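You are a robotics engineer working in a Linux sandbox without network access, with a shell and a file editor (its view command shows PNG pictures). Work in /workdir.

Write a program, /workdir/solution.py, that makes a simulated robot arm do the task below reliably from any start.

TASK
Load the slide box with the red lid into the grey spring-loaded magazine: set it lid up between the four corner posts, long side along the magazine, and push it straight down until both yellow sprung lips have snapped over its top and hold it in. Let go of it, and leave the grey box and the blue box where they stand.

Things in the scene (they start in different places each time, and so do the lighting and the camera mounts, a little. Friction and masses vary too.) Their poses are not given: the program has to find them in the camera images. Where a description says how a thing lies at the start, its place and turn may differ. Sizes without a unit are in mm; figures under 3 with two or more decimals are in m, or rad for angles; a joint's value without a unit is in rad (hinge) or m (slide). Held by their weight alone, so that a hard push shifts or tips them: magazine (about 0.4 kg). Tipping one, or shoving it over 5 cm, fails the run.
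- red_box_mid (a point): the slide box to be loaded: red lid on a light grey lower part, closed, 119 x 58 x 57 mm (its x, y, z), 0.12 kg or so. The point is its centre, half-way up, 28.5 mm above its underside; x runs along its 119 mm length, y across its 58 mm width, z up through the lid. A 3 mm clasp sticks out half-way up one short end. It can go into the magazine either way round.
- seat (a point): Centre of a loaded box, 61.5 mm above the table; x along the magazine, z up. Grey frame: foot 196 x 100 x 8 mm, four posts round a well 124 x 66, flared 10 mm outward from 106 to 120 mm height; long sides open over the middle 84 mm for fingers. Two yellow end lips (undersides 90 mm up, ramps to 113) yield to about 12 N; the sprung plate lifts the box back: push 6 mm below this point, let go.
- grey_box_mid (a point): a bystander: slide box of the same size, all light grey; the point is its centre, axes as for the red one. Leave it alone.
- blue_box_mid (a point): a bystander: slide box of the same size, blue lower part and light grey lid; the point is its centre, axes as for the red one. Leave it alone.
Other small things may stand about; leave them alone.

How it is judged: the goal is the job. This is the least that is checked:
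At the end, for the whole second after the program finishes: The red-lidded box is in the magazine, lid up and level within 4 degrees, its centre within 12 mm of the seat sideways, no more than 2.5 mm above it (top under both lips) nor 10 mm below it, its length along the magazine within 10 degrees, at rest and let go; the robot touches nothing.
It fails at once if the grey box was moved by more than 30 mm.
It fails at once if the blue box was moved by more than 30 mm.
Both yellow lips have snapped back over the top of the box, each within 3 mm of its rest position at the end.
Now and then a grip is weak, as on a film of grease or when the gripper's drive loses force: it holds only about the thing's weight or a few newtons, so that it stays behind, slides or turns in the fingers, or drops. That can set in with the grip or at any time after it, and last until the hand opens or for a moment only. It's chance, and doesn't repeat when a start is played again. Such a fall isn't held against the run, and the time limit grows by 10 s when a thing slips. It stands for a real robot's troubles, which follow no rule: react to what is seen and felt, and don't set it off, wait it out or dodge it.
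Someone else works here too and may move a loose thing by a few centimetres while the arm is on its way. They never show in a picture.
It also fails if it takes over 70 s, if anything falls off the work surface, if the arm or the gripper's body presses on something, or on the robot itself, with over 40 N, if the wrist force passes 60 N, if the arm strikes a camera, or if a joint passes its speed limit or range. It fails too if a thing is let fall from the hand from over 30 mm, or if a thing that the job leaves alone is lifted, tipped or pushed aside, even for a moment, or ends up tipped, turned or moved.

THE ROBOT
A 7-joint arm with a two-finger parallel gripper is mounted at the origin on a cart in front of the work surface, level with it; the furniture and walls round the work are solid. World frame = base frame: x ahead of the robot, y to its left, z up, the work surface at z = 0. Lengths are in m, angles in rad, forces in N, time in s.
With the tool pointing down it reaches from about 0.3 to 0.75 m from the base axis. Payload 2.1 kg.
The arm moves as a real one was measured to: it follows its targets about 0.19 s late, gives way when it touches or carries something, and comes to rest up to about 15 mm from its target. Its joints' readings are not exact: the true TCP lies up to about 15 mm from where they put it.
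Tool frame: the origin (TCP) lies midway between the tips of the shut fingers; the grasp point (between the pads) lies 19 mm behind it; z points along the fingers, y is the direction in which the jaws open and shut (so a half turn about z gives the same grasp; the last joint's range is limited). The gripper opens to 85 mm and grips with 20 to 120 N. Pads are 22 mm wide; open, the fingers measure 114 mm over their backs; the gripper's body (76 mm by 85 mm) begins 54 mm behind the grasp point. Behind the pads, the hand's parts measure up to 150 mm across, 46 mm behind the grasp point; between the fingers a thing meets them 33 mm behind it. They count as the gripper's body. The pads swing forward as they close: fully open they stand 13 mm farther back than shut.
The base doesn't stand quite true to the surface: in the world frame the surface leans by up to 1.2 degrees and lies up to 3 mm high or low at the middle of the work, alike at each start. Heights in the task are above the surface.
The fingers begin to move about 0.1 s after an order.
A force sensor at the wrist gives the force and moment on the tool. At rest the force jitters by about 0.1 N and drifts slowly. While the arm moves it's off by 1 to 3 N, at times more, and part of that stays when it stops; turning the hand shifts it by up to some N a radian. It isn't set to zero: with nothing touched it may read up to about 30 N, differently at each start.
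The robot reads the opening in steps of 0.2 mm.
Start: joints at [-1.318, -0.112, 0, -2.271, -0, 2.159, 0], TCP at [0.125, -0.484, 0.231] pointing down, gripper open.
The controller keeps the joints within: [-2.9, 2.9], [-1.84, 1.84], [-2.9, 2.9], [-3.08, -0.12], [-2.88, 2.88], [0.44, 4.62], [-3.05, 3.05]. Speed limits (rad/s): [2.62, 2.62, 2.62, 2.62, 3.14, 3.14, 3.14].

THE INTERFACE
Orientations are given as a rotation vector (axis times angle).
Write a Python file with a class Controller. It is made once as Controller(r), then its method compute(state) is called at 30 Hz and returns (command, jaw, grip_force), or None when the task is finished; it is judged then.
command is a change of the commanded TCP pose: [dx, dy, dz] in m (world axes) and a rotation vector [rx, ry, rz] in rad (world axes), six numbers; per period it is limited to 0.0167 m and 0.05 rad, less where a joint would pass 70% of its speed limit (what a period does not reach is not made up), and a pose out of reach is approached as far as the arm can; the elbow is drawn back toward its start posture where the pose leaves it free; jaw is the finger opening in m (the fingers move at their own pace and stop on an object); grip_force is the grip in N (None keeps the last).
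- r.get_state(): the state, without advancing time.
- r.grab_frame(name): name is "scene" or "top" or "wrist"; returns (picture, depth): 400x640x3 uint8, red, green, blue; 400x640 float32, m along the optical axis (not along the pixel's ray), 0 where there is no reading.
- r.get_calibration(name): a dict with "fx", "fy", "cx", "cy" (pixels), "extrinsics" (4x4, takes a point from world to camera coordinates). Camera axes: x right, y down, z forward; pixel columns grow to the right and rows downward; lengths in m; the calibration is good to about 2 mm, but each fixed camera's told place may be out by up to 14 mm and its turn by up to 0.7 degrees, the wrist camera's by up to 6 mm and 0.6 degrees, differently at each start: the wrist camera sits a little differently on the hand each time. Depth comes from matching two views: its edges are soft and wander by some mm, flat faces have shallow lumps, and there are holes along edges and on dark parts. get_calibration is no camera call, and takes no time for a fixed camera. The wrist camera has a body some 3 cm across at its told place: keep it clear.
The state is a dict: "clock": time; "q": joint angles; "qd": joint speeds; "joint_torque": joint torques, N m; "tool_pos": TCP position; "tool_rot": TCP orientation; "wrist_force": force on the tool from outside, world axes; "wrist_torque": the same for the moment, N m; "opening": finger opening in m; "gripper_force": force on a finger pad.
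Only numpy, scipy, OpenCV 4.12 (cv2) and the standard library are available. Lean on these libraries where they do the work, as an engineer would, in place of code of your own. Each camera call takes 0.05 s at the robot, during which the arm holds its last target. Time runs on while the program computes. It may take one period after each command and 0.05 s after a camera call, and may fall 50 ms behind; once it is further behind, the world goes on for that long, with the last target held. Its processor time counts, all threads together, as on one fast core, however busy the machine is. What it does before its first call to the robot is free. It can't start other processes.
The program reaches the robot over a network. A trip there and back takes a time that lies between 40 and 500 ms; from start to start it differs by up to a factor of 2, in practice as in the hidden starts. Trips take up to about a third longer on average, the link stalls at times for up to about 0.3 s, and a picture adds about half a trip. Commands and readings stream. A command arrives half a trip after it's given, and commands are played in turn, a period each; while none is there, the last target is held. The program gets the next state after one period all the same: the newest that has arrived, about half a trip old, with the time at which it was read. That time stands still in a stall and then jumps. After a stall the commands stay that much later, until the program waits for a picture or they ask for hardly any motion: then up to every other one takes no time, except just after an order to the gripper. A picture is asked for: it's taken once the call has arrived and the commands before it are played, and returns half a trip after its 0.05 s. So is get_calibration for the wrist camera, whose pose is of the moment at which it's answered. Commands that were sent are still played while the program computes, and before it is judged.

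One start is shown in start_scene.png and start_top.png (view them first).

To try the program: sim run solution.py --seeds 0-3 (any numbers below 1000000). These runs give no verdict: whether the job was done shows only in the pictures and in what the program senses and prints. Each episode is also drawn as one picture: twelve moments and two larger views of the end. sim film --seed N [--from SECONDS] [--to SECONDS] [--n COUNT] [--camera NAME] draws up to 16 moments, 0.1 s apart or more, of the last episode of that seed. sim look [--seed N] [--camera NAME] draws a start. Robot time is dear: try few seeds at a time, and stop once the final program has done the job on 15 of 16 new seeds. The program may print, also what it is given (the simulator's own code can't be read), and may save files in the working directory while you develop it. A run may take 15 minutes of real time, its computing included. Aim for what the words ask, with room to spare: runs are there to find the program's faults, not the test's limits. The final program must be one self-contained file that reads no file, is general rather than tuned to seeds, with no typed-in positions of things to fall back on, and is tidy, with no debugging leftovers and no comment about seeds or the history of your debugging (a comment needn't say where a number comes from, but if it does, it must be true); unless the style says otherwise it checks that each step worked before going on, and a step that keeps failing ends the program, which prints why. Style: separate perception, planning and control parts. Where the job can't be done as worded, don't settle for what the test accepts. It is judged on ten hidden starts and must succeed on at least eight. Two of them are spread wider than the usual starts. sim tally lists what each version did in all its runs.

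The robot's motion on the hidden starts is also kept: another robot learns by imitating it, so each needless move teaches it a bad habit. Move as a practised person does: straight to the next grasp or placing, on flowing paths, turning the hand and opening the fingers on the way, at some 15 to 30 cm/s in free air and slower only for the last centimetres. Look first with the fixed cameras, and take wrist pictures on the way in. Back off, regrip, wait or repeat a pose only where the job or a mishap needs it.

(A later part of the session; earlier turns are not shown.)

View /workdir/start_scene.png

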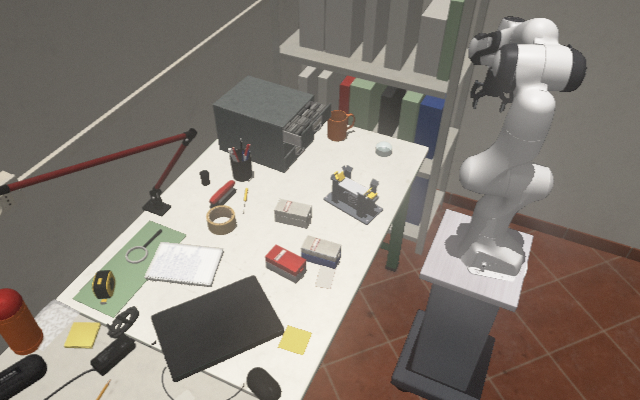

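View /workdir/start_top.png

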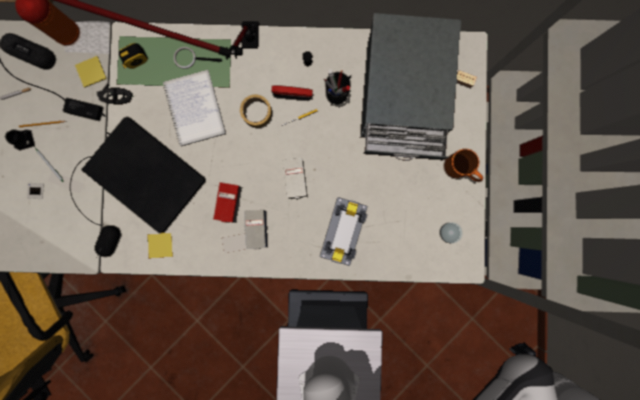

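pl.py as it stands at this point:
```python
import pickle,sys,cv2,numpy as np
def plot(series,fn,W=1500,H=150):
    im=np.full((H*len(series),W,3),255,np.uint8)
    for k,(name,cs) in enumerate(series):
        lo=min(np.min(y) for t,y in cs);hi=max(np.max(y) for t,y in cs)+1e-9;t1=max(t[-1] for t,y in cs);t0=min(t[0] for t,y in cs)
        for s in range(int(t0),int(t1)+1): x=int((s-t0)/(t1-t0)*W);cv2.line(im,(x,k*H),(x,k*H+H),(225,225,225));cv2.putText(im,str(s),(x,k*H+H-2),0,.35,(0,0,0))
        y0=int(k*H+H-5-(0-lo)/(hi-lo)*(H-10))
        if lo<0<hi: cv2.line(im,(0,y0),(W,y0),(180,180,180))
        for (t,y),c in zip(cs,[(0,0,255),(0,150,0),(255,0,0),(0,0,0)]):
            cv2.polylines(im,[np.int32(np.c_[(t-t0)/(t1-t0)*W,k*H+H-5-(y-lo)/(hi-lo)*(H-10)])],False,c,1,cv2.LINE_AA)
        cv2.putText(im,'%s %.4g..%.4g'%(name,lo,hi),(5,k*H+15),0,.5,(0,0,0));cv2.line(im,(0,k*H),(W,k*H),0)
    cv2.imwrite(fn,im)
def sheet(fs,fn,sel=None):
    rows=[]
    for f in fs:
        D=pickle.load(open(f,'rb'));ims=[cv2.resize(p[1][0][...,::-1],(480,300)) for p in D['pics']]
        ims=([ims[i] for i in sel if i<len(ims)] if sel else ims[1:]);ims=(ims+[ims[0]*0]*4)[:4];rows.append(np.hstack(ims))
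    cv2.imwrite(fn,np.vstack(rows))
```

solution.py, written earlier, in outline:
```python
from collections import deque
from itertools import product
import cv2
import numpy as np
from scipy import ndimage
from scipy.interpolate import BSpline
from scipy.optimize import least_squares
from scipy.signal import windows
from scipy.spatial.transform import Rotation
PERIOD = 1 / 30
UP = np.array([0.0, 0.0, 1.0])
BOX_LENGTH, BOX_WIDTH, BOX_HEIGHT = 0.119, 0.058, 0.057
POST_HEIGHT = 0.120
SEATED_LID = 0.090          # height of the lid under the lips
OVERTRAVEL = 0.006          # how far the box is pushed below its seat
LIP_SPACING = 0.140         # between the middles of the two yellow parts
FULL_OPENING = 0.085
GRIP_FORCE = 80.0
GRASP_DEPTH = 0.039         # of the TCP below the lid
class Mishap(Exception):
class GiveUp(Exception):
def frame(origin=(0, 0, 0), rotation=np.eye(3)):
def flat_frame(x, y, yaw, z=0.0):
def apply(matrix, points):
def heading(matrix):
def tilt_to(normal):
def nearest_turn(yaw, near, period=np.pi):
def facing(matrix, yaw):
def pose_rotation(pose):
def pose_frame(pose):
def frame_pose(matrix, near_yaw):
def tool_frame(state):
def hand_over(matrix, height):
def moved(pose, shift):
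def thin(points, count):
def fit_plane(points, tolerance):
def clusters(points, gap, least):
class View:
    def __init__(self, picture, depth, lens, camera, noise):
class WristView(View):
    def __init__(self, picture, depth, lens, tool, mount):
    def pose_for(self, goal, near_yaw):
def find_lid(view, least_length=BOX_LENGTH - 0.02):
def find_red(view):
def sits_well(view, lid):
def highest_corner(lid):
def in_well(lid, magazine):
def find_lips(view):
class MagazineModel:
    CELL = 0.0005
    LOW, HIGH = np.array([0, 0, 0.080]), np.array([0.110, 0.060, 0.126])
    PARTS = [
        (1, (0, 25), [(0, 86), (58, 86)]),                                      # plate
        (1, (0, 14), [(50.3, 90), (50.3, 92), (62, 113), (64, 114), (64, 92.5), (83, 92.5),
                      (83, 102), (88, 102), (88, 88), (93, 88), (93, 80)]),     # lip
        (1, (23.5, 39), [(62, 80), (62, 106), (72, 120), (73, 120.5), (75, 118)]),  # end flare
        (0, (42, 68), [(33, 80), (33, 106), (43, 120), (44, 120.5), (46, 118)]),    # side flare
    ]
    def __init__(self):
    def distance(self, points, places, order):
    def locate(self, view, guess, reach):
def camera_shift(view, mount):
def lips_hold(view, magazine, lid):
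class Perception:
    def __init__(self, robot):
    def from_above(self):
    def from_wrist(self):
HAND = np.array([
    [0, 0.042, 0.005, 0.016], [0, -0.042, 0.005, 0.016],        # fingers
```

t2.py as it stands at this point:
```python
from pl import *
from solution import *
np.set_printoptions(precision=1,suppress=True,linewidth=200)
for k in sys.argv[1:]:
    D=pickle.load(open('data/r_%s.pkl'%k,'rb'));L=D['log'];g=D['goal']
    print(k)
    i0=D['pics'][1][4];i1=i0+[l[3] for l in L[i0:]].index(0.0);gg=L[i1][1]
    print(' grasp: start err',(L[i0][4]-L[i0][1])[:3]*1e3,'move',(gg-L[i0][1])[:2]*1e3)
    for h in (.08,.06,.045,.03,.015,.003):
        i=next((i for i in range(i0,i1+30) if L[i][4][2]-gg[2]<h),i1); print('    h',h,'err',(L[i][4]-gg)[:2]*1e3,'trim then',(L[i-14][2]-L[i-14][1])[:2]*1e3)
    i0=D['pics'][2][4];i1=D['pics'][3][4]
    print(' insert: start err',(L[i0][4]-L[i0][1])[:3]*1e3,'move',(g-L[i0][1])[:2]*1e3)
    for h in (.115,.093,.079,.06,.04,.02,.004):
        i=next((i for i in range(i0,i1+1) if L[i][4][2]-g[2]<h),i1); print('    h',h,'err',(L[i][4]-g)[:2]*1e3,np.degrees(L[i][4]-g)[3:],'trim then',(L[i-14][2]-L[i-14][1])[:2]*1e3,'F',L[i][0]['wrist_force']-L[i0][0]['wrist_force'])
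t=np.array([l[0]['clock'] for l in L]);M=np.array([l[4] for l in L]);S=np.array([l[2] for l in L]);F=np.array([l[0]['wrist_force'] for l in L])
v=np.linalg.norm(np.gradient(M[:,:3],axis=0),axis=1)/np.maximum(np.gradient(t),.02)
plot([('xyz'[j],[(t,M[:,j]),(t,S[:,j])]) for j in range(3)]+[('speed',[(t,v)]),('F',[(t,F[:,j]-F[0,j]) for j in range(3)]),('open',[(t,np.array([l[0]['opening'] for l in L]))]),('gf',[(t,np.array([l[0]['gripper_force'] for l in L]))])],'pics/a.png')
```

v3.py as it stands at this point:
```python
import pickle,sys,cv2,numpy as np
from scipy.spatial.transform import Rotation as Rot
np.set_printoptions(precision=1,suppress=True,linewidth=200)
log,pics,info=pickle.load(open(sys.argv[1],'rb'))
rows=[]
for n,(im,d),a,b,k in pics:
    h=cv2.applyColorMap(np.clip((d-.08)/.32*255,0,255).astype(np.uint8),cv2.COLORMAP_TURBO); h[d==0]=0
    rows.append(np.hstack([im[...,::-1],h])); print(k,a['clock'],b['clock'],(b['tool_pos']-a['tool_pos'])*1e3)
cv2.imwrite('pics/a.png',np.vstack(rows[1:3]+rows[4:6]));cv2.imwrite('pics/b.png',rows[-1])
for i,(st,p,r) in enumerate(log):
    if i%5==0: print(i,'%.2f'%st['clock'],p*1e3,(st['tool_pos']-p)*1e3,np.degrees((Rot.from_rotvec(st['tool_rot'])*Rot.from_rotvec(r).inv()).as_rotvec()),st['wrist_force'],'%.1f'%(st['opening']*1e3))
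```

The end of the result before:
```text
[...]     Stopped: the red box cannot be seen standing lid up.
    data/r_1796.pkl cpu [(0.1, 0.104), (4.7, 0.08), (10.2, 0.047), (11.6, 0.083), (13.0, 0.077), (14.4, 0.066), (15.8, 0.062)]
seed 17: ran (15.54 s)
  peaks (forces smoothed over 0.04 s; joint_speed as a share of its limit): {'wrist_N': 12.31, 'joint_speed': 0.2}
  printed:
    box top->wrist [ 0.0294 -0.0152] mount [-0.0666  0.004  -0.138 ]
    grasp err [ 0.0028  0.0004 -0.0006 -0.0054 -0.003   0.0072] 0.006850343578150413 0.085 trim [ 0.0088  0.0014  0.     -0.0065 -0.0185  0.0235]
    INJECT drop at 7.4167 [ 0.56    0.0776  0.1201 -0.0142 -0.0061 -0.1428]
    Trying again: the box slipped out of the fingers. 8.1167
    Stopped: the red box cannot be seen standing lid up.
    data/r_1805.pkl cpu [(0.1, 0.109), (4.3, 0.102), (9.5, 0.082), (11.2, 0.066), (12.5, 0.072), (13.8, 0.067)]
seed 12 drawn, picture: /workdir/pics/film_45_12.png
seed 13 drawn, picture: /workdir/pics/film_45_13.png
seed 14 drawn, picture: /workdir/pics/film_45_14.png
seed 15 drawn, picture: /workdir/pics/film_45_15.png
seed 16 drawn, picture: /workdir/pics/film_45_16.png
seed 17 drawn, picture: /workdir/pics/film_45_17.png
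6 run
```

```bash
cd /workdir; python3 -c "
from pl import *
sheet(['data/r_%d.pkl'%k for k in (1754,1753,1796,1805)],'pics/a.png',[2,3,4,6])"; sim film --seed 17 --from 7.6 --to 8.7 --n 12 --camera scene;  sim film --seed 14 --from 8.8 --to 9.9 --n 12 --camera scene
```

View /workdir/pics/a.png

```text
picture: /workdir/pics/part_1_17.png
picture: /workdir/pics/part_2_14.png
```

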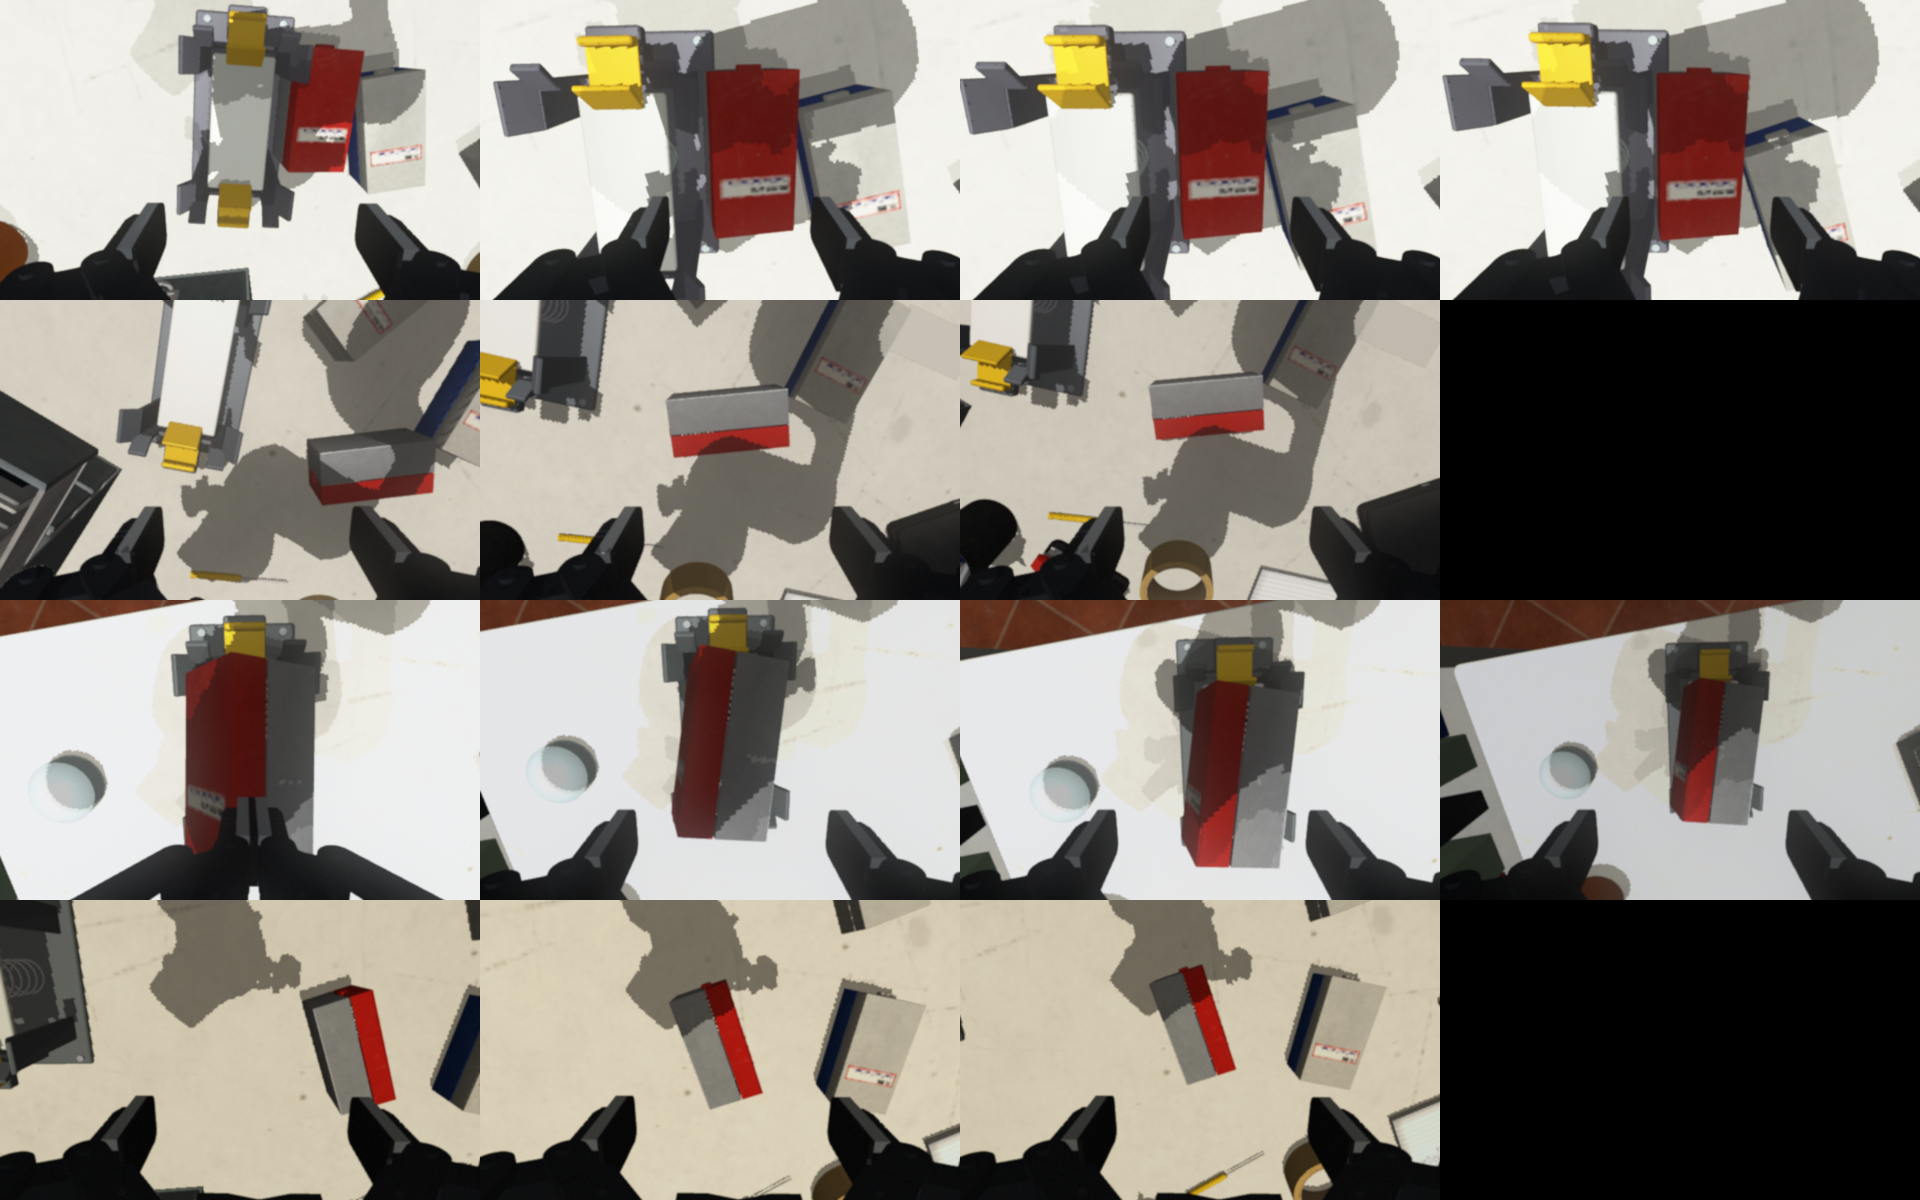

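```bash
cd /workdir; cat solution.py wrap.py > dev.py; sim run dev.py --seeds 18-33 > o1.txt; grep -E "^seed.*(ran|fail)|peaks|Trying|Stopped|Done|Trace|Error|bottom|data/" o1.txt | cut -c1-230 | sed 's/(forces smoothed.*limit)//; s/cpu .*//'
```

```text
seed 18: ran (26.01 s, 0.39 s of it while the program computed)
  peaks : {'wrist_N': 20.48, 'joint_speed': 0.28}; upsets: ['red_box was moved 35 mm at 4.4 s']
    bottom 0.08234791373059447 0.0826380372018335 12.433608910136135
    Done: the box is seated and both lips are over its lid.
    data/r_1919.pkl 
seed 19: ran (19.62 s, 0.42 s of it while the program computed)
  peaks : {'wrist_N': 14.07, 'joint_speed': 0.19}
    bottom 0.08292343816433174 0.08308815720672039 11.94983031272502
    Done: the box is seated and both lips are over its lid.
    data/r_1920.pkl 
seed 20: ran (17.97 s, 0.33 s of it while the program computed)
  peaks : {'wrist_N': 11.34, 'joint_speed': 0.4}; upsets: ['red_box was moved 26 mm at 3.9 s']
    bottom 0.0830130625376429 0.0834928253804494 12.196916367562203
    Done: the box is seated and both lips are over its lid.
    data/r_1921.pkl 
seed 21: ran (17.44 s, 0.3 s of it while the program computed)
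  peaks : {'wrist_N': 12.92, 'joint_speed': 0.3}
    bottom 0.08227253515314259 0.08244842721589327 12.853836418558819
    Done: the box is seated and both lips are over its lid.
    data/r_1922.pkl 
seed 22: ran (18.13 s, 0.21 s of it while the program computed)
  peaks : {'wrist_N': 13.28, 'joint_speed': 0.19}
    bottom 0.08349744478742176 0.08387943457022068 12.079365624641646
    Done: the box is seated and both lips are over its lid.
    data/r_1951.pkl 
seed 23: ran (27.63 s, 0.53 s of it while the program computed)
  peaks : {'wrist_N': 22.05, 'joint_speed': 0.37}; upsets: ['red_box was moved 27 mm at 3.4 s']
    bottom 0.08108958000786229 0.08120429897412258 13.357200638020755
    Done: the box is seated and both lips are over its lid.
    data/r_1954.pkl 
seed 24: ran (18.36 s, 0.23 s of it while the program computed)
  peaks : {'wrist_N': 15.09, 'joint_speed': 0.23}; upsets: ['red_box was moved 35 mm at 3.9 s']
    bottom 0.08244833072386826 0.08303726005707225 12.393501242186865
    Done: the box is seated and both lips are over its lid.
    data/r_1967.pkl 
seed 25: ran (24.02 s, 0.21 s of it while the program computed)
  peaks : {'wrist_N': 12.93, 'joint_speed': 0.21}
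    Trying again: the box slipped out of the fingers. 8.4833
    bottom 0.08321375297811616 0.08516202726215416 12.59347054985294
    Done: the box is seated and both lips are over its lid.
    data/r_1975.pkl 
seed 26: ran (17.47 s, 0.35 s of it while the program computed)
  peaks : {'wrist_N': 14.36, 'joint_speed': 0.2}
    bottom 0.08301016260861162 0.08348075245751486 12.596001123336345
    Done: the box is seated and both lips are over its lid.
    data/r_1985.pkl 
seed 27: ran (17.36 s, 0.17 s of it while the program computed)
  peaks : {'wrist_N': 13.75, 'joint_speed': 0.22}; upsets: ['red_box was moved 32 mm at 3.3 s']
    bottom 0.08296777179329187 0.08334126607668493 12.333007236204761
    Done: the box is seated and both lips are over its lid.
    data/r_2003.pkl 
seed 28: ran (22.26 s, 0.24 s of it while the program computed)
  peaks : {'wrist_N': 13.12, 'joint_speed': 0.26}
    Trying again: the box slipped out of the fingers. 7.6667
    bottom 0.08121041278126309 0.08154812431887493 13.313770452988509
    Done: the box is seated and both lips are over its lid.
    data/r_2013.pkl 
seed 29: ran (17.7 s, 0.19 s of it while the program computed)
  peaks : {'wrist_N': 14.86, 'joint_speed': 0.2}
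    bottom 0.08275895564301787 0.08310601735127103 11.923249625806104
    Done: the box is seated and both lips are over its lid.
    data/r_2029.pkl 
seed 30: ran (18.14 s, 0.24 s of it while the program computed)
  peaks : {'wrist_N': 15.01, 'joint_speed': 0.35}
    bottom 0.08302647085483933 0.08342402934806145 11.990269957289334
    Done: the box is seated and both lips are over its lid.
    data/r_2043.pkl 
seed 31: ran (18.17 s, 0.22 s of it while the program computed)
  peaks : {'wrist_N': 13.06, 'joint_speed': 0.26}; upsets: ['red_box was moved 18 mm at 3.8 s']
    bottom 0.08278489435972719 0.08315485933069128 12.436688464042827
    Done: the box is seated and both lips are over its lid.
    data/r_2048.pkl 
seed 32: ran (18.2 s, 0.24 s of it while the program computed)
  peaks : {'wrist_N': 12.52, 'joint_speed': 0.37}
    bottom 0.08149590803678482 0.08175488643692735 13.285104305295906
    Done: the box is seated and both lips are over its lid.
    data/r_2063.pkl 
seed 33: ran (17.68 s, 0.19 s of it while the program computed)
  peaks : {'wrist_N': 13.99, 'joint_speed': 0.33}; upsets: ['red_box was moved 18 mm at 3.7 s']
    bottom 0.0819862922376166 0.0823270209690693 12.712676050683555
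    Done: the box is seated and both lips are over its lid.
    data/r_2071.pkl
```

```bash
cd /workdir; for s in 18 23 25 28; do sed -n "/^seed $s: /,/data\/r_/p" o1.txt | cut -c1-200; done; cat > t3.py <<'E'
from pl import *
S=[]
for k in sys.argv[1:]:
    D=pickle.load(open('data/r_%s.pkl'%k,'rb'));L=D['log']
    t=np.array([l[0]['clock'] for l in L]);M=np.array([l[4] for l in L]);F=np.array([l[0]['wrist_force'] for l in L])
    S+=[(k+' z/open',[(t,M[:,2]),(t,np.array([l[0]['opening'] for l in L])),(t,np.array([l[0]['gripper_force'] for l in L])/1000)]),('F',[(t,F[:,j]-F[0,j]) for j in range(3)])]
plot(S,'pics/b.png')
sheet(['data/r_%s.pkl'%k for k in sys.argv[1:]],'pics/a.png')
E
python3 t3.py 1919 1954 1975 2013
```

View /workdir/pics/a.png

View /workdir/pics/b.png

```text
seed 18: ran (26.01 s, 0.39 s of it while the program computed)
  peaks (forces smoothed over 0.04 s; joint_speed as a share of its limit): {'wrist_N': 20.48, 'joint_speed': 0.28}; upsets: ['red_box was moved 35 mm at 4.4 s']
  printed:
    box top->wrist [0.0455 0.0023] mount [-0.0735  0.0059 -0.1374]
    grasp err [ 0.0001  0.0012 -0.0014 -0.0014  0.0195  0.0036] 0.0 0.085 trim [0.0062 0.0056 0.     0.0103 0.0074 0.0133]
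    mag moved [-0.0125 -0.0218] (0.9694656488549618, np.int64(292), [np.int64(330), np.int64(378)])
    in hand [[ 0.9998  0.0136 -0.0165 -0.0036]
     [ 0.0136 -0.9999  0.003  -0.    ]
     [-0.0164 -0.0032 -0.9999 -0.0397]]
    mag moved [-0.0013 -0.0024] (0.960161662817552, np.int64(180), [np.int64(173), np.int64(161)])
    in hand [[ 0.9999 -0.003  -0.0155 -0.0036]
     [-0.0029 -1.      0.0024 -0.0002]
     [-0.0155 -0.0024 -0.9999 -0.0397]]
    mag moved [-0.0013  0.0021] (0.9496544916090819, np.int64(369), [np.int64(163), np.int64(110)])
    in hand [[ 1.      0.0037  0.005  -0.0034]
     [ 0.0037 -1.      0.0031 -0.0002]
     [ 0.005  -0.003  -1.     -0.0399]]
    bottom 0.08234791373059447 0.0826380372018335 12.433608910136135
    mag moved [0.0023 0.0002] (0.8680333119795003, np.int64(317), [np.int64(346), np.int64(321)])
    Done: the box is seated and both lips are over its lid.
    final [[-1.      0.0015 -0.0011 -0.0003]
     [-0.0015 -1.     -0.0006 -0.0011]
     [-0.0011 -0.0006  1.      0.0893]]
    data/r_1919.pkl cpu [(0.1, 0.098), (4.8, 0.064), (10.2, 0.137), (13.8, 0.138), (17.7, 0.106), (21.7, 0.068), (24.0, 0.086)]
seed 23: ran (27.63 s, 0.53 s of it while the program computed)
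  peaks (forces smoothed over 0.04 s; joint_speed as a share of its limit): {'wrist_N': 22.05, 'joint_speed': 0.37}; upsets: ['red_box was moved 27 mm at 3.4 s']
  printed:
    box top->wrist [0.0341 0.0124] mount [-0.0715  0.0056 -0.1369]
    grasp err [ 0.0041 -0.0031 -0.0012 -0.019  -0.0036  0.0035] 0.0019725568221524038 0.085 trim [ 0.0104  0.0001  0.     -0.0083 -0.02   -0.0001]
    mag moved [-0.006 -0.011] (0.9636819035691923, np.int64(301), [np.int64(342), np.int64(342)])
    in hand [[ 0.9998  0.0024  0.022  -0.0022]
     [ 0.0023 -1.      0.0062 -0.0001]
     [ 0.022  -0.0061 -0.9997 -0.0406]]
    mag moved [-0.0007 -0.0005] (0.9570093457943926, np.int64(144), [np.int64(148), np.int64(139)])
    in hand [[ 0.9997  0.0094  0.0219 -0.0022]
     [ 0.0093 -0.9999  0.0051 -0.    ]
     [ 0.0219 -0.0049 -0.9997 -0.0406]]
    mag moved [ 0.0008 -0.0021] (0.9494505494505494, np.int64(333), [np.int64(351), np.int64(343)])
    in hand [[ 0.9985  0.0055  0.054  -0.0018]
     [ 0.0054 -1.      0.0032 -0.0001]
     [ 0.054  -0.003  -0.9985 -0.0408]]
    bottom 0.08108958000786229 0.08120429897412258 13.357200638020755
    mag moved [-0.0015  0.0042] (0.8719242902208202, np.int64(329), [np.int64(341), np.int64(338)])
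    Done: the box is seated and both lips are over its lid.
    final [[-0.9998 -0.0202  0.0002 -0.0035]
     [ 0.0202 -0.9998 -0.0003 -0.0014]
     [ 0.0002 -0.0003  1.      0.0896]]
    data/r_1954.pkl cpu [(0.1, 0.111), (4.4, 0.069), (9.6, 0.145), (13.3, 0.175), (17.2, 0.105), (18.9, 0.204), (23.3, 0.059), (25.6, 0.171)]
seed 25: ran (24.02 s, 0.21 s of it while the program computed)
  peaks (forces smoothed over 0.04 s; joint_speed as a share of its limit): {'wrist_N': 12.93, 'joint_speed': 0.21}
  printed:
    box top->wrist [0.0346 0.0047] mount [-0.0729  0.0014 -0.1423]
    grasp err [ 0.0037  0.0015  0.0005 -0.0033 -0.0076  0.0082] 0.0006156029121429946 0.085 trim [ 0.008   0.0036  0.     -0.0036 -0.0212  0.0248]
    Trying again: the box slipped out of the fingers. 8.4833
    grasp err [-0.0021 -0.0016 -0.0015  0.0008 -0.002   0.0078] 0.0006156029121429946 0.085 trim [ 0.0028 -0.0007  0.     -0.0063 -0.0236  0.0219]
    mag moved [-0.0003 -0.0094] (0.9714611872146118, np.int64(364), [np.int64(339), np.int64(395)])
    in hand [[ 0.9999  0.0084  0.0058  0.0006]
     [ 0.0084 -0.9999 -0.0081 -0.    ]
     [ 0.0057  0.0082 -1.     -0.0391]]
    bottom 0.08321375297811616 0.08516202726215416 12.59347054985294
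    mag moved [-0.0006  0.0001] (0.8800749531542785, np.int64(321), [np.int64(353), np.int64(345)])
    Done: the box is seated and both lips are over its lid.
    final [[-1.      0.0085 -0.0001 -0.0054]
     [-0.0085 -1.     -0.0004  0.0004]
     [-0.0001 -0.0004  1.      0.0896]]
    data/r_1975.pkl cpu [(0.1, 0.098), (4.8, 0.052), (10.0, 0.073), (16.2, 0.216), (19.8, 0.064), (22.1, 0.185)]
seed 28: ran (22.26 s, 0.24 s of it while the program computed)
  peaks (forces smoothed over 0.04 s; joint_speed as a share of its limit): {'wrist_N': 13.12, 'joint_speed': 0.26}
  printed:
    box top->wrist [ 0.0175 -0.0199] mount [-0.0678  0.0024 -0.1435]
    grasp err [ 0.0028  0.001  -0.0008 -0.0032 -0.0005  0.0101] 0.005694624079295512 0.085 trim [ 0.0083  0.0007  0.     -0.0125 -0.0184  0.0191]
    Trying again: the box slipped out of the fingers. 7.6667
    grasp err [-0.0025 -0.0012 -0.0008 -0.0018 -0.0016  0.0135] 0.005694624079295512 0.085 trim [ 0.0024 -0.0023  0.     -0.0162 -0.0198  0.0219]
    mag moved [-0.0034 -0.0111] (0.9594921402660218, np.int64(286), [np.int64(305), np.int64(309)])
    in hand [[ 0.9997  0.0238 -0.0048  0.0062]
     [ 0.0239 -0.9997  0.0056  0.0003]
     [-0.0047 -0.0057 -1.     -0.0394]]
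    bottom 0.08121041278126309 0.08154812431887493 13.313770452988509
    mag moved [-0.0014  0.0013] (0.861875, np.int64(331), [np.int64(341), np.int64(329)])
    Done: the box is seated and both lips are over its lid.
    final [[-0.9999  0.0165 -0.0007 -0.004 ]
     [-0.0165 -0.9999  0.0021 -0.0004]
     [-0.0007  0.0021  1.      0.0897]]
    data/r_2013.pkl cpu [(0.1, 0.116), (4.2, 0.076), (9.1, 0.071), (14.7, 0.189), (18.2, 0.042), (20.4, 0.162)]
```

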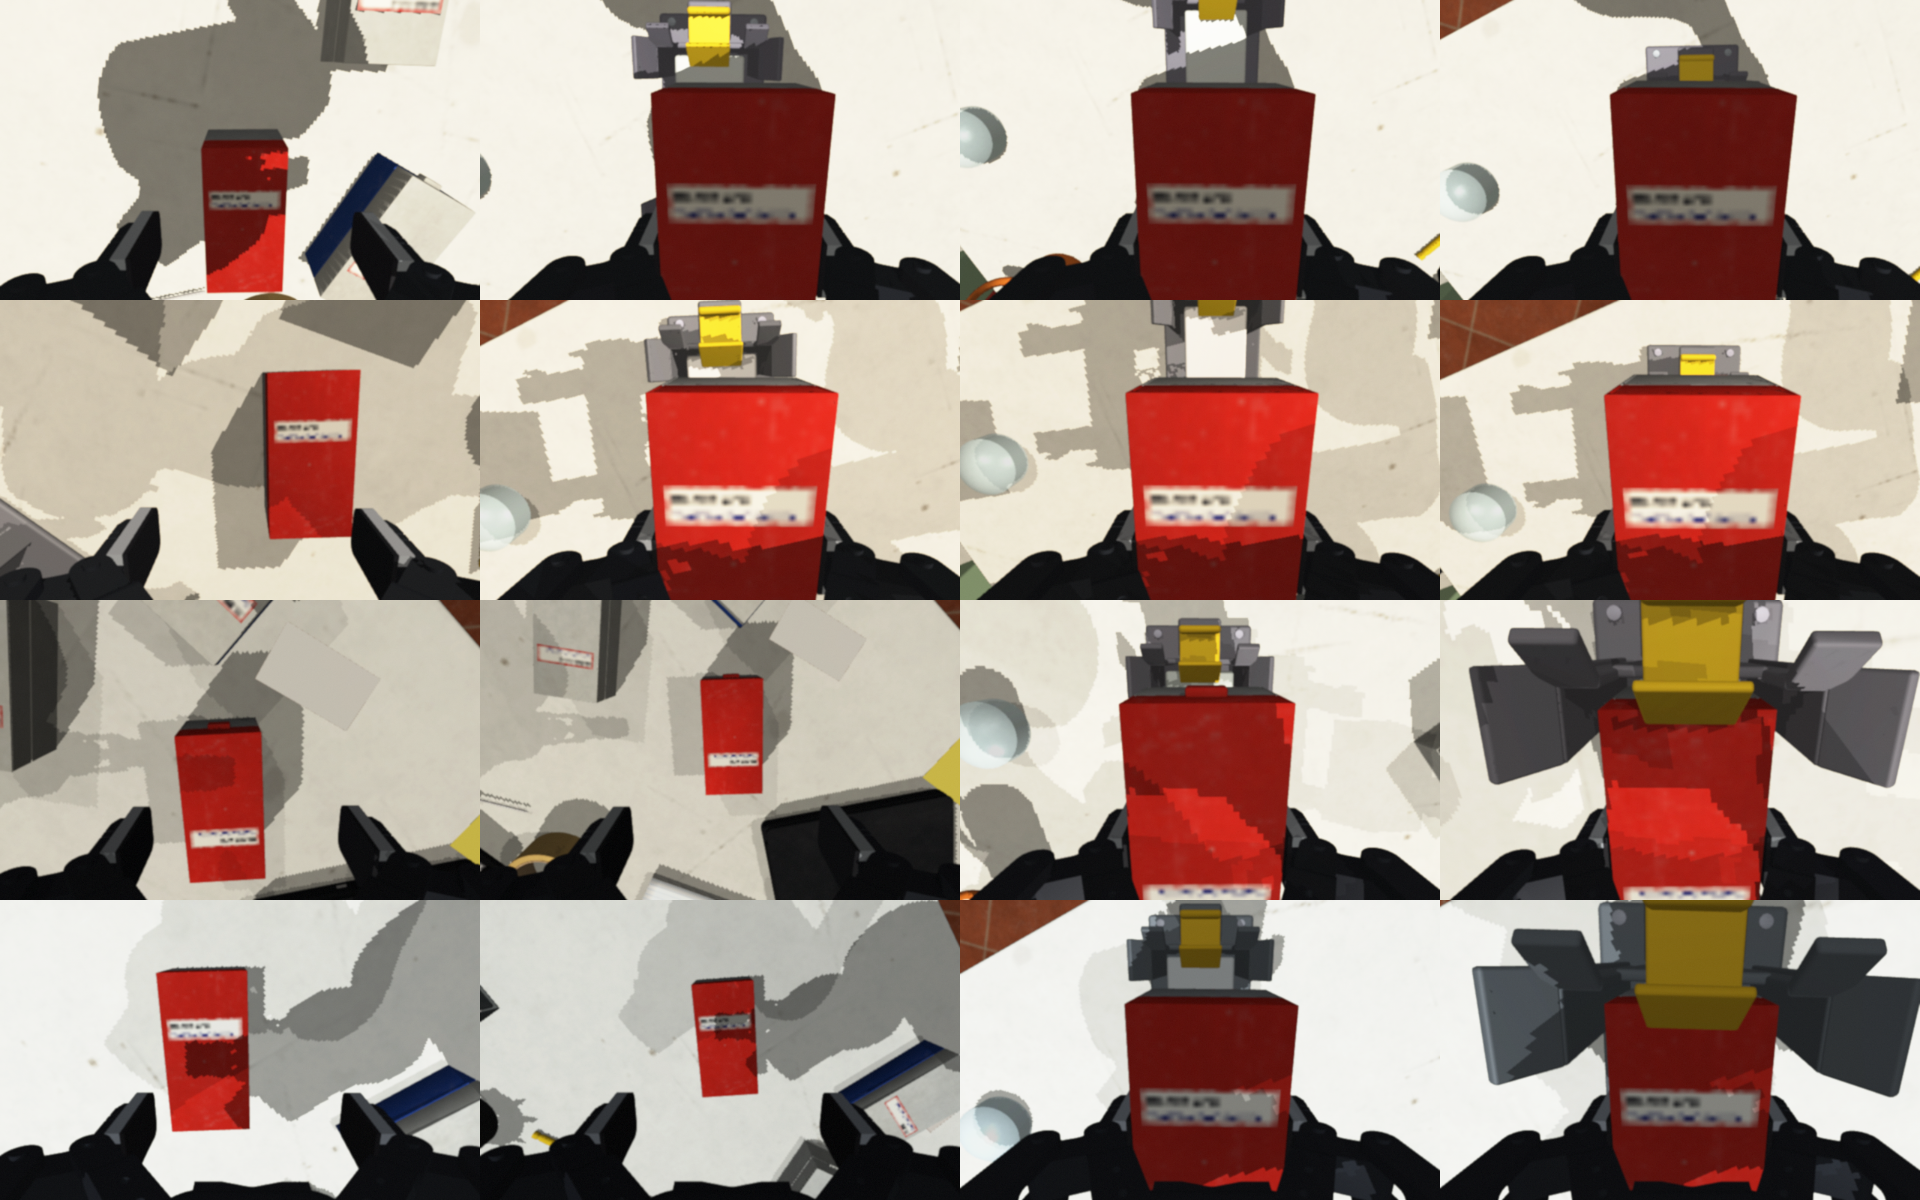

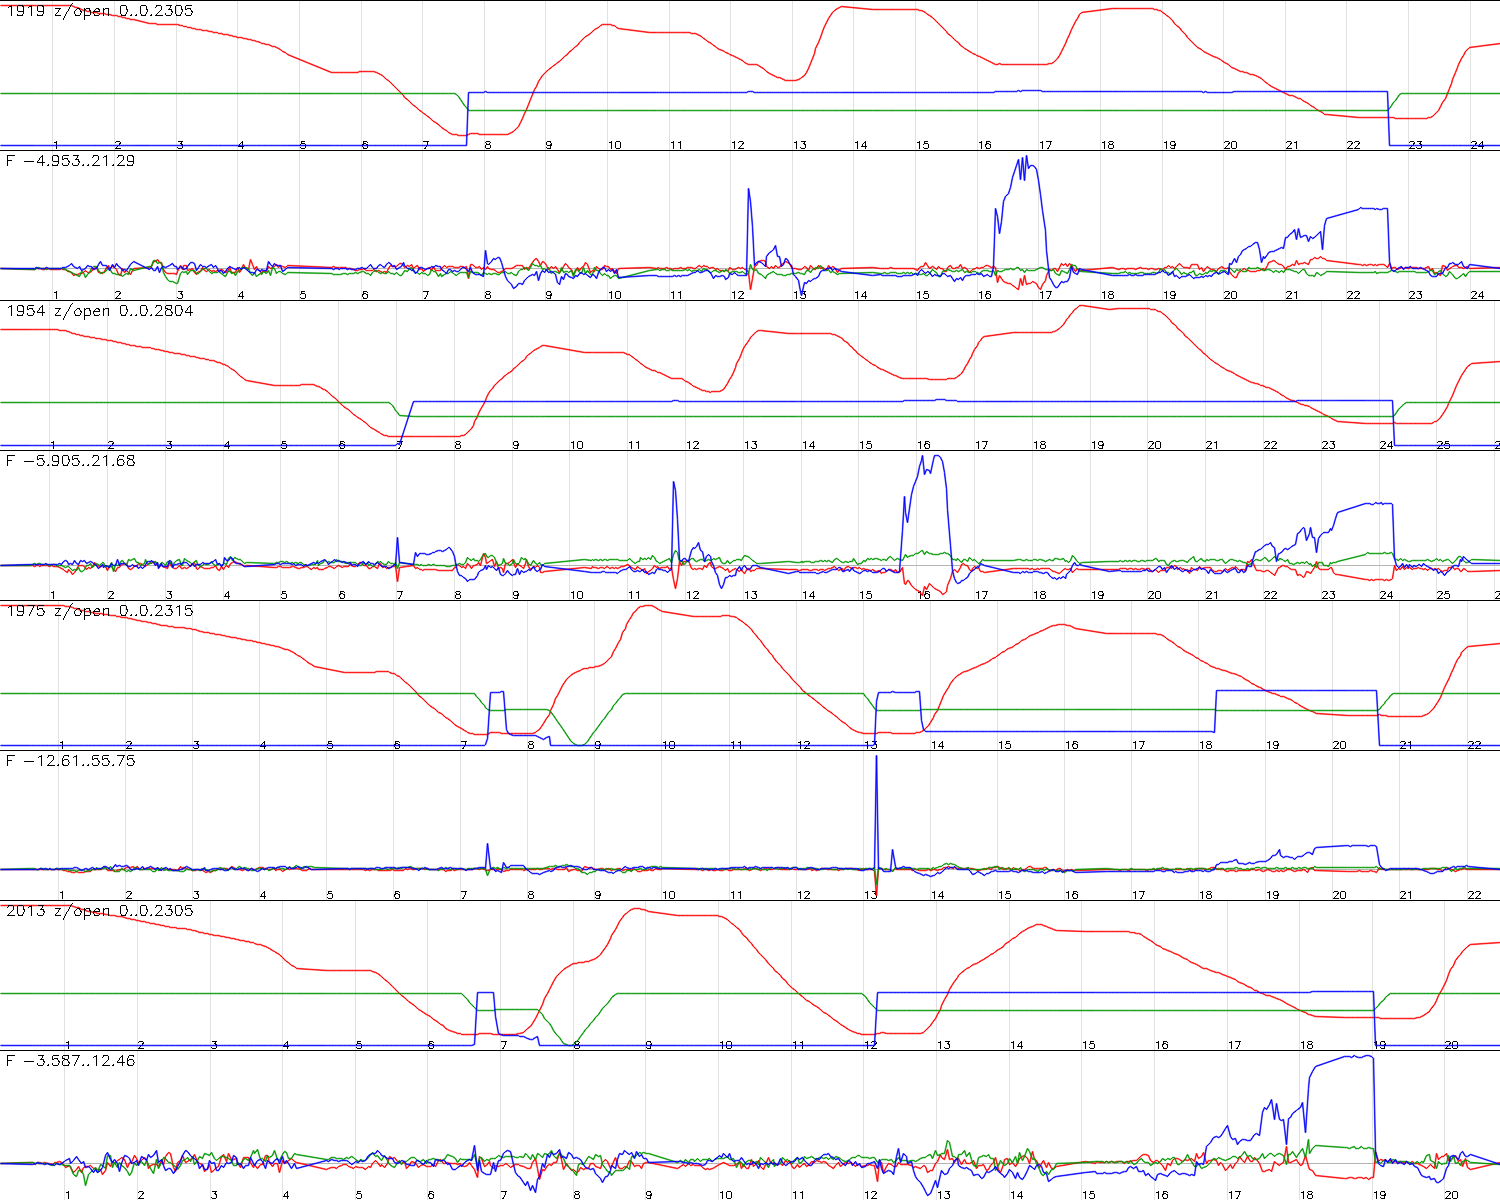

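```bash
cd /workdir; cat > t4.py <<'E'
from pl import *
from solution import *
np.set_printoptions(precision=1,suppress=True,linewidth=200)
M=MagazineModel()
for k in sys.argv[1:]:
    D=pickle.load(open('data/r_%s.pkl'%k,'rb'));L=D['log']
    for j,(n,(im,d),a,b,i0) in enumerate(D['pics']):
        if n!='wrist' or abs(b['opening']-.058)>.004 or b['tool_pos'][2]<.15: continue
        v=WristView(im,d,D['cal']['wrist'],tool_frame(b),D['mount2']);lid=facing(find_lid(v,.04),heading(v.hand))
        m=M.locate(v,flat_frame(*v.hand[:2,3],heading(v.hand)),.06)
        if m is None: continue
        g=v.pose_for(m@frame(UP*.084)@np.linalg.inv(lid)@v.hand,heading(v.hand));G=np.linalg.inv(pose_frame(g));ex=np.r_[np.cos(g[5]),np.sin(g[5]),0]
        i1=D['pics'][j+1][4];h=np.array([l[4][2]-g[2] for l in L[i0:i1]]);E=np.array([(l[4]-g)[:3]@ex for l in L[i0:i1]])*1e3
        F=np.array([l[0]['wrist_force']-L[i0][0]['wrist_force'] for l in L[i0:i1]]);T=np.array([l[0]['wrist_torque']-L[i0][0]['wrist_torque'] for l in L[i0:i1]])@np.cross(UP,ex)
        at=lambda x:np.argmax(h<x) if (h<x).any() else np.argmin(h)
        a_,b_=at(.083),at(.066)+1
        print(k,'move %5.1f'%((g-L[i0][1])[:3]@ex*1e3),'err',np.array([E[at(x)] for x in (.115,.105,.095,.087,.08,.07,.05,.01)]),'Fx %.1f Fz %.1f Ty %.2f'%((F[a_:b_]@ex).mean(),F[a_:b_,2].mean(),T[a_:b_].mean()),'maxFz %.1f at %.3f'%(F[:b_,2].max(),h[np.argmax(F[:b_,2])]),'first %.3f'%h[np.argmax(F[:,2]>2)],'Fx_end %.1f'%(F[-1]@ex))
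E
python3 t4.py 1574 1573 1575 1576 1605 1608 1611 1629 $(grep -o 'r_[0-9]*' o1.txt | cut -c3-)
```

```text
1574 move  -5.9 err [-2.3 -1.8 -0.7 -0.1  0.8  3.4  2.3  1.5] Fx -0.3 Fz 3.4 Ty 0.10 maxFz 5.2 at 0.066 first 0.077 Fx_end 0.3
1573 move -17.6 err [ 1.4 -2.  -2.7 -2.8 -1.6  1.3  1.   0.3] Fx 0.4 Fz 3.6 Ty -0.07 maxFz 5.8 at 0.065 first 0.079 Fx_end 0.6
1575 move -17.3 err [ 2.4 -1.1 -2.2 -2.7 -1.6  1.3  0.7  0.4] Fx 0.5 Fz 4.2 Ty -0.04 maxFz 6.5 at 0.065 first 0.078 Fx_end 0.3
1576 move -20.1 err [ 3.9 -0.5 -3.  -3.9 -1.8  0.9  0.5 -0.4] Fx 0.6 Fz 4.2 Ty -0.13 maxFz 6.7 at 0.065 first 0.082 Fx_end 1.3
1605 move -25.9 err [ 1.5 -1.7 -2.2 -2.6 -0.7  1.1  1.2  0.9] Fx 0.4 Fz 3.7 Ty -0.03 maxFz 6.4 at 0.066 first 0.076 Fx_end -2.2
1608 move -12.7 err [-1.2 -1.8 -1.1 -0.5 -0.2  2.3  1.2  0.7] Fx -0.4 Fz 3.4 Ty 0.10 maxFz 5.5 at 0.066 first 0.076 Fx_end -0.9
1611 move -15.3 err [ 0.8 -2.5 -2.8 -3.   0.5  2.2  1.5  1.3] Fx 0.9 Fz 4.4 Ty -0.06 maxFz 6.2 at 0.064 first 0.082 Fx_end 0.4
1629 move  -8.5 err [-2.1 -3.5 -3.1 -2.5 -1.7  2.3  1.8  1.3] Fx 0.1 Fz 3.2 Ty 0.02 maxFz 4.8 at 0.066 first 0.075 Fx_end -0.7
1919 move -17.7 err [ 4.9  0.9 -2.4 -3.8 -0.4 -0.  -1.4 -1.4] Fx 0.9 Fz 3.6 Ty -0.20 maxFz 16.5 at 0.084 first 0.084 Fx_end 0.0
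1919 move -49.9 err [ 7.   2.4 -1.6 -4.9 -4.  -4.  -4.  -4. ] Fx -2.7 Fz 20.4 Ty 2.11 maxFz 22.5 at 0.084 first 0.085 Fx_end -0.6
1919 move  19.4 err [-1.6  0.6  4.2  5.9  5.4  6.8  4.   1.5] Fx -1.0 Fz 4.5 Ty 0.25 maxFz 6.2 at 0.065 first 0.083 Fx_end 1.1
1920 move -20.3 err [ 5.2  0.2 -1.3 -1.7 -1.9  1.   0.5 -0.5] Fx 0.4 Fz 3.7 Ty -0.04 maxFz 5.8 at 0.066 first 0.075 Fx_end 1.5
1921 move  -1.2 err [2.1 2.  2.4 2.3 1.9 3.5 1.8 1.3] Fx -0.6 Fz 3.7 Ty 0.15 maxFz 5.5 at 0.065 first 0.078 Fx_end 1.3
1922 move -21.4 err [ 3.8 -0.4 -1.9 -2.7 -0.4  1.6  1.  -0.1] Fx 0.9 Fz 4.2 Ty -0.09 maxFz 6.6 at 0.066 first 0.079 Fx_end 0.8
1951 move -11.7 err [1.2 0.3 0.9 1.  0.9 2.5 1.3 0.9] Fx -0.7 Fz 4.2 Ty 0.14 maxFz 6.4 at 0.065 first 0.075 Fx_end 2.1
1954 move -16.8 err [ 6.3  1.5 -2.3 -4.2 -0.9 -0.4 -1.7 -1.7] Fx 0.3 Fz 3.8 Ty -0.16 maxFz 17.7 at 0.085 first 0.085 Fx_end 0.0
1954 move -50.7 err [ 8.1  1.2 -3.5 -6.5 -5.1 -5.1 -5.1 -5.1] Fx -4.1 Fz 23.2 Ty 2.46 maxFz 23.2 at 0.085 first 0.087 Fx_end -0.6
1954 move -13.8 err [-1.6 -2.6 -2.7 -2.6  0.1  2.5  1.7  0.8] Fx 0.1 Fz 3.7 Ty 0.04 maxFz 5.6 at 0.066 first 0.078 Fx_end -1.0
1967 move  -9.3 err [1.4 1.1 1.7 1.8 1.6 2.9 1.8 1.3] Fx -0.5 Fz 3.0 Ty 0.09 maxFz 5.1 at 0.066 first 0.077 Fx_end 0.7
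1975 move -14.8 err [ 0.3 -1.  -0.8 -0.8  0.2  2.5  1.9  2.3] Fx 0.1 Fz 3.8 Ty 0.10 maxFz 5.9 at 0.066 first 0.077 Fx_end -0.6
1985 move  -6.8 err [2.8 3.9 4.9 5.  2.9 3.6 1.8 0.8] Fx -0.8 Fz 4.4 Ty 0.26 maxFz 6.4 at 0.067 first 0.084 Fx_end 1.9
2003 move  -7.9 err [-0.3 -0.3  0.4  1.   1.2  3.5  2.   1.5] Fx -0.5 Fz 3.9 Ty 0.12 maxFz 6.5 at 0.066 first 0.076 Fx_end 1.4
2013 move -20.9 err [ 1.7 -1.7 -2.3 -2.6 -0.6  1.7  0.8  0.6] Fx -0.0 Fz 3.4 Ty 0.04 maxFz 5.4 at 0.066 first 0.078 Fx_end -2.2
2029 move -15.1 err [ 0.5 -1.1 -1.2 -1.3  0.4  2.8  2.   1.3] Fx 0.2 Fz 4.0 Ty -0.02 maxFz 6.5 at 0.067 first 0.076 Fx_end 0.8
2043 move -12.2 err [1.9 0.5 0.7 0.6 0.2 2.2 1.  0.6] Fx -0.2 Fz 3.6 Ty 0.08 maxFz 5.9 at 0.065 first 0.075 Fx_end 2.2
2048 move -23.2 err [ 5.3  1.2 -1.1 -2.2 -0.4  0.5 -0.1 -0.9] Fx 0.7 Fz 4.6 Ty -0.09 maxFz 6.1 at 0.066 first 0.079 Fx_end 1.4
2063 move -17.7 err [ 0.4 -1.1 -1.3 -1.5 -0.6  1.7  0.9  0.4] Fx -0.4 Fz 3.8 Ty 0.06 maxFz 5.3 at 0.068 first 0.078 Fx_end -0.4
2071 move -27.3 err [ 6.4  1.2 -1.1 -2.  -1.3  0.5 -0.1 -0.4] Fx 0.2 Fz 3.4 Ty -0.04 maxFz 5.7 at 0.066 first 0.076 Fx_end -0.7
```

```bash
cd /workdir; which gcc cc clang tcc; cat > twin.py <<'E'
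"""offline arm model fitted to my own logs (batched over segments)"""
import numpy as np,pickle,glob
from scipy.spatial.transform import Rotation as Rot
from solution import pose_rotation
DH=[(0,.333,0),(0,0,-np.pi/2),(0,.316,np.pi/2),(.0825,0,np.pi/2),(-.0825,.384,-np.pi/2),(0,0,np.pi/2),(.088,0,np.pi/2)]
MASS=[4.97,.65,3.23,3.59,1.23,1.67,1.9];COM=[(0,0,-.05),(0,-.03,0),(.028,.039,-.067),(-.053,.104,.027),(-.012,.041,-.038),(.06,-.014,-.01),(0,0,.13)]
def kin(q,mass=False):
    n=len(q);T=np.tile(np.eye(4),(n,1,1));Z=[];O=[];C=[]
    for j,(a,d,al) in enumerate(DH):
        ca,sa,c,s=np.cos(al),np.sin(al),np.cos(q[:,j]),np.sin(q[:,j]);A=np.zeros((n,4,4))
        A[:,0,0]=c;A[:,0,1]=-s;A[:,0,3]=a;A[:,1,0]=s*ca;A[:,1,1]=c*ca;A[:,1,2]=-sa;A[:,1,3]=-sa*d;A[:,2,0]=s*sa;A[:,2,1]=c*sa;A[:,2,2]=ca;A[:,2,3]=ca*d;A[:,3,3]=1
        T=T@A;Z.append(T[:,:3,2]);O.append(T[:,:3,3]);C.append(T[:,:3,3]+T[:,:3,:3]@np.array(COM[j]))
    Z=np.stack(Z,1);O=np.stack(O,1);p=T[:,:3,3]+T[:,:3,2]*.2804
    jac=lambda x:np.concatenate([np.cross(Z,x[:,None]-O),Z],2).transpose(0,2,1)
    J=jac(p)
    if not mass: return p,T[:,:3,:3],J
    M=np.zeros((n,7,7))
    for j in range(7):
        K=jac(C[j]);K[:,:,j+1:]=0;M+=MASS[j]*K[:,:3].transpose(0,2,1)@K[:,:3]+.006*MASS[j]*K[:,3:].transpose(0,2,1)@K[:,3:]
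    return p,T[:,:3,:3],J,M,Z,O
def ikstep(q,pose,null=.024):
    R=pose_rotation(pose)
    for it in range(2):
        p,Rm,J=kin(q);e=np.c_[pose[:,:3]-p,(R*Rot.from_matrix(Rm).inv()).as_rotvec()];Ji=np.linalg.pinv(J)
        dq=(Ji@e[...,None])[...,0]
        if it==0: dq=dq+(np.eye(7)-Ji@J)[:,:,2]*(-q[:,2:3])*null
        q=q+dq
    return q
if __name__=='__main__':
    # torque balance check on free-air data
    out=[]
    for f in sorted(glob.glob('data/r_*.pkl')):
        D=pickle.load(open(f,'rb'));L=D['log']
        if len(D['pics'])!=5 or D['goal'] is None: continue
        q=L[0][0]['q'][None].copy();Q=[]
        for l in L: q=ikstep(q,l[2][None]);Q.append(q[0])
        out.append(dict(f=f,Q=np.array(Q),q=np.array([l[0]['q'] for l in L]),v=np.array([l[0]['qd'] for l in L]),t=np.array([l[0]['clock'] for l in L]),tau=np.array([l[0]['joint_torque'] for l in L]),pics=[(p[4],p[2]['clock'],p[3]['clock']) for p in D['pics']],sent=np.array([l[2] for l in L]),pose=np.array([l[1] for l in L]),jaw=np.array([l[3] for l in L]),meas=np.array([l[4] for l in L]),goal=D['goal']))
    pickle.dump(out,open('data/twin.pkl','wb'));print(len(out))
    np.set_printoptions(precision=3,suppress=True,linewidth=200)
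    for o in out[:12]:
        print([ (o['Q'][i-1]-o['q'][i]) for i,_,_ in o['pics'][1:3]],[round(c-b,2) for _,b,c in o['pics']])
E
OMP_NUM_THREADS=1 python3 twin.py
```

```text
22
[array([-0.008,  0.008,  0.017,  0.028, -0.018, -0.033, -0.004]), array([-0.07 ,  0.002,  0.07 ,  0.012,  0.015,  0.008,  0.008])] [0.44, 0.46, 0.47, 0.45, 0.46]
[array([-0.001,  0.007,  0.005,  0.013, -0.017,  0.008,  0.011]), array([-0.059,  0.003,  0.06 ,  0.018,  0.012, -0.003, -0.016])] [0.4, 0.41, 0.41, 0.36, 0.41]
[array([-0.022,  0.007,  0.03 ,  0.021, -0.006, -0.026,  0.004]), array([-0.072,  0.003,  0.072,  0.017,  0.011, -0.004, -0.016])] [0.54, 0.62, 0.56, 0.57, 0.57]
[array([-0.018,  0.005,  0.023,  0.016, -0.008, -0.017, -0.005]), array([-0.068, -0.   ,  0.069,  0.017,  0.01 , -0.006,  0.01 ])] [0.58, 0.77, 0.59, 0.6, 0.58]
[array([-0.003,  0.004,  0.006,  0.009, -0.008,  0.009,  0.006]), array([-0.059,  0.003,  0.059,  0.017,  0.008, -0.006, -0.014])] [0.4, 0.41, 0.41, 0.42, 0.41]
[array([ 0.007,  0.006, -0.005,  0.01 , -0.014,  0.009, -0.006]), array([-0.047,  0.002,  0.048,  0.017,  0.012, -0.006,  0.009])] [0.42, 0.44, 0.42, 0.66, 0.48]
[array([-0.004,  0.004,  0.007,  0.009, -0.011,  0.009, -0.005]), array([-0.06 , -0.007,  0.061, -0.006,  0.018,  0.018,  0.005])] [0.47, 0.47, 0.47, 0.47, 0.48]
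[array([-0.012,  0.006,  0.018,  0.017, -0.007, -0.016, -0.006]), array([-0.063,  0.003,  0.061,  0.015,  0.018,  0.002, -0.015])] [0.35, 0.4, 0.36, 0.36, 0.36]
[array([-0.021,  0.007,  0.03 ,  0.019, -0.007, -0.021,  0.008]), array([-0.074, -0.005,  0.071, -0.003,  0.019,  0.013, -0.022])] [0.42, 0.42, 0.44, 0.43, 0.42]
[array([-0.011,  0.002,  0.014,  0.009, -0.003,  0.005,  0.008]), array([-0.066,  0.002,  0.066,  0.017,  0.016, -0.006, -0.019])] [0.45, 0.46, 0.46, 0.46, 0.46]
[array([-0.011,  0.006,  0.014,  0.01 , -0.008,  0.01 ,  0.006]), array([-0.057,  0.002,  0.055,  0.016,  0.012, -0.003, -0.015])] [0.6, 0.62, 0.62, 0.61, 0.61]
[array([-0.018,  0.005,  0.022,  0.008, -0.008,  0.013,  0.01 ]), array([-0.069, -0.001,  0.069,  0.005,  0.019,  0.003, -0.021])] [0.48, 0.48, 0.47, 0.47, 0.5]
which: no gcc in (/usr/local/sbin:/usr/local/bin:/usr/sbin:/usr/bin:/sbin:/bin)
which: no cc in (/usr/local/sbin:/usr/local/bin:/usr/sbin:/usr/bin:/sbin:/bin)
which: no clang in (/usr/local/sbin:/usr/local/bin:/usr/sbin:/usr/bin:/sbin:/bin)
which: no tcc in (/usr/local/sbin:/usr/local/bin:/usr/sbin:/usr/bin:/sbin:/bin)
```

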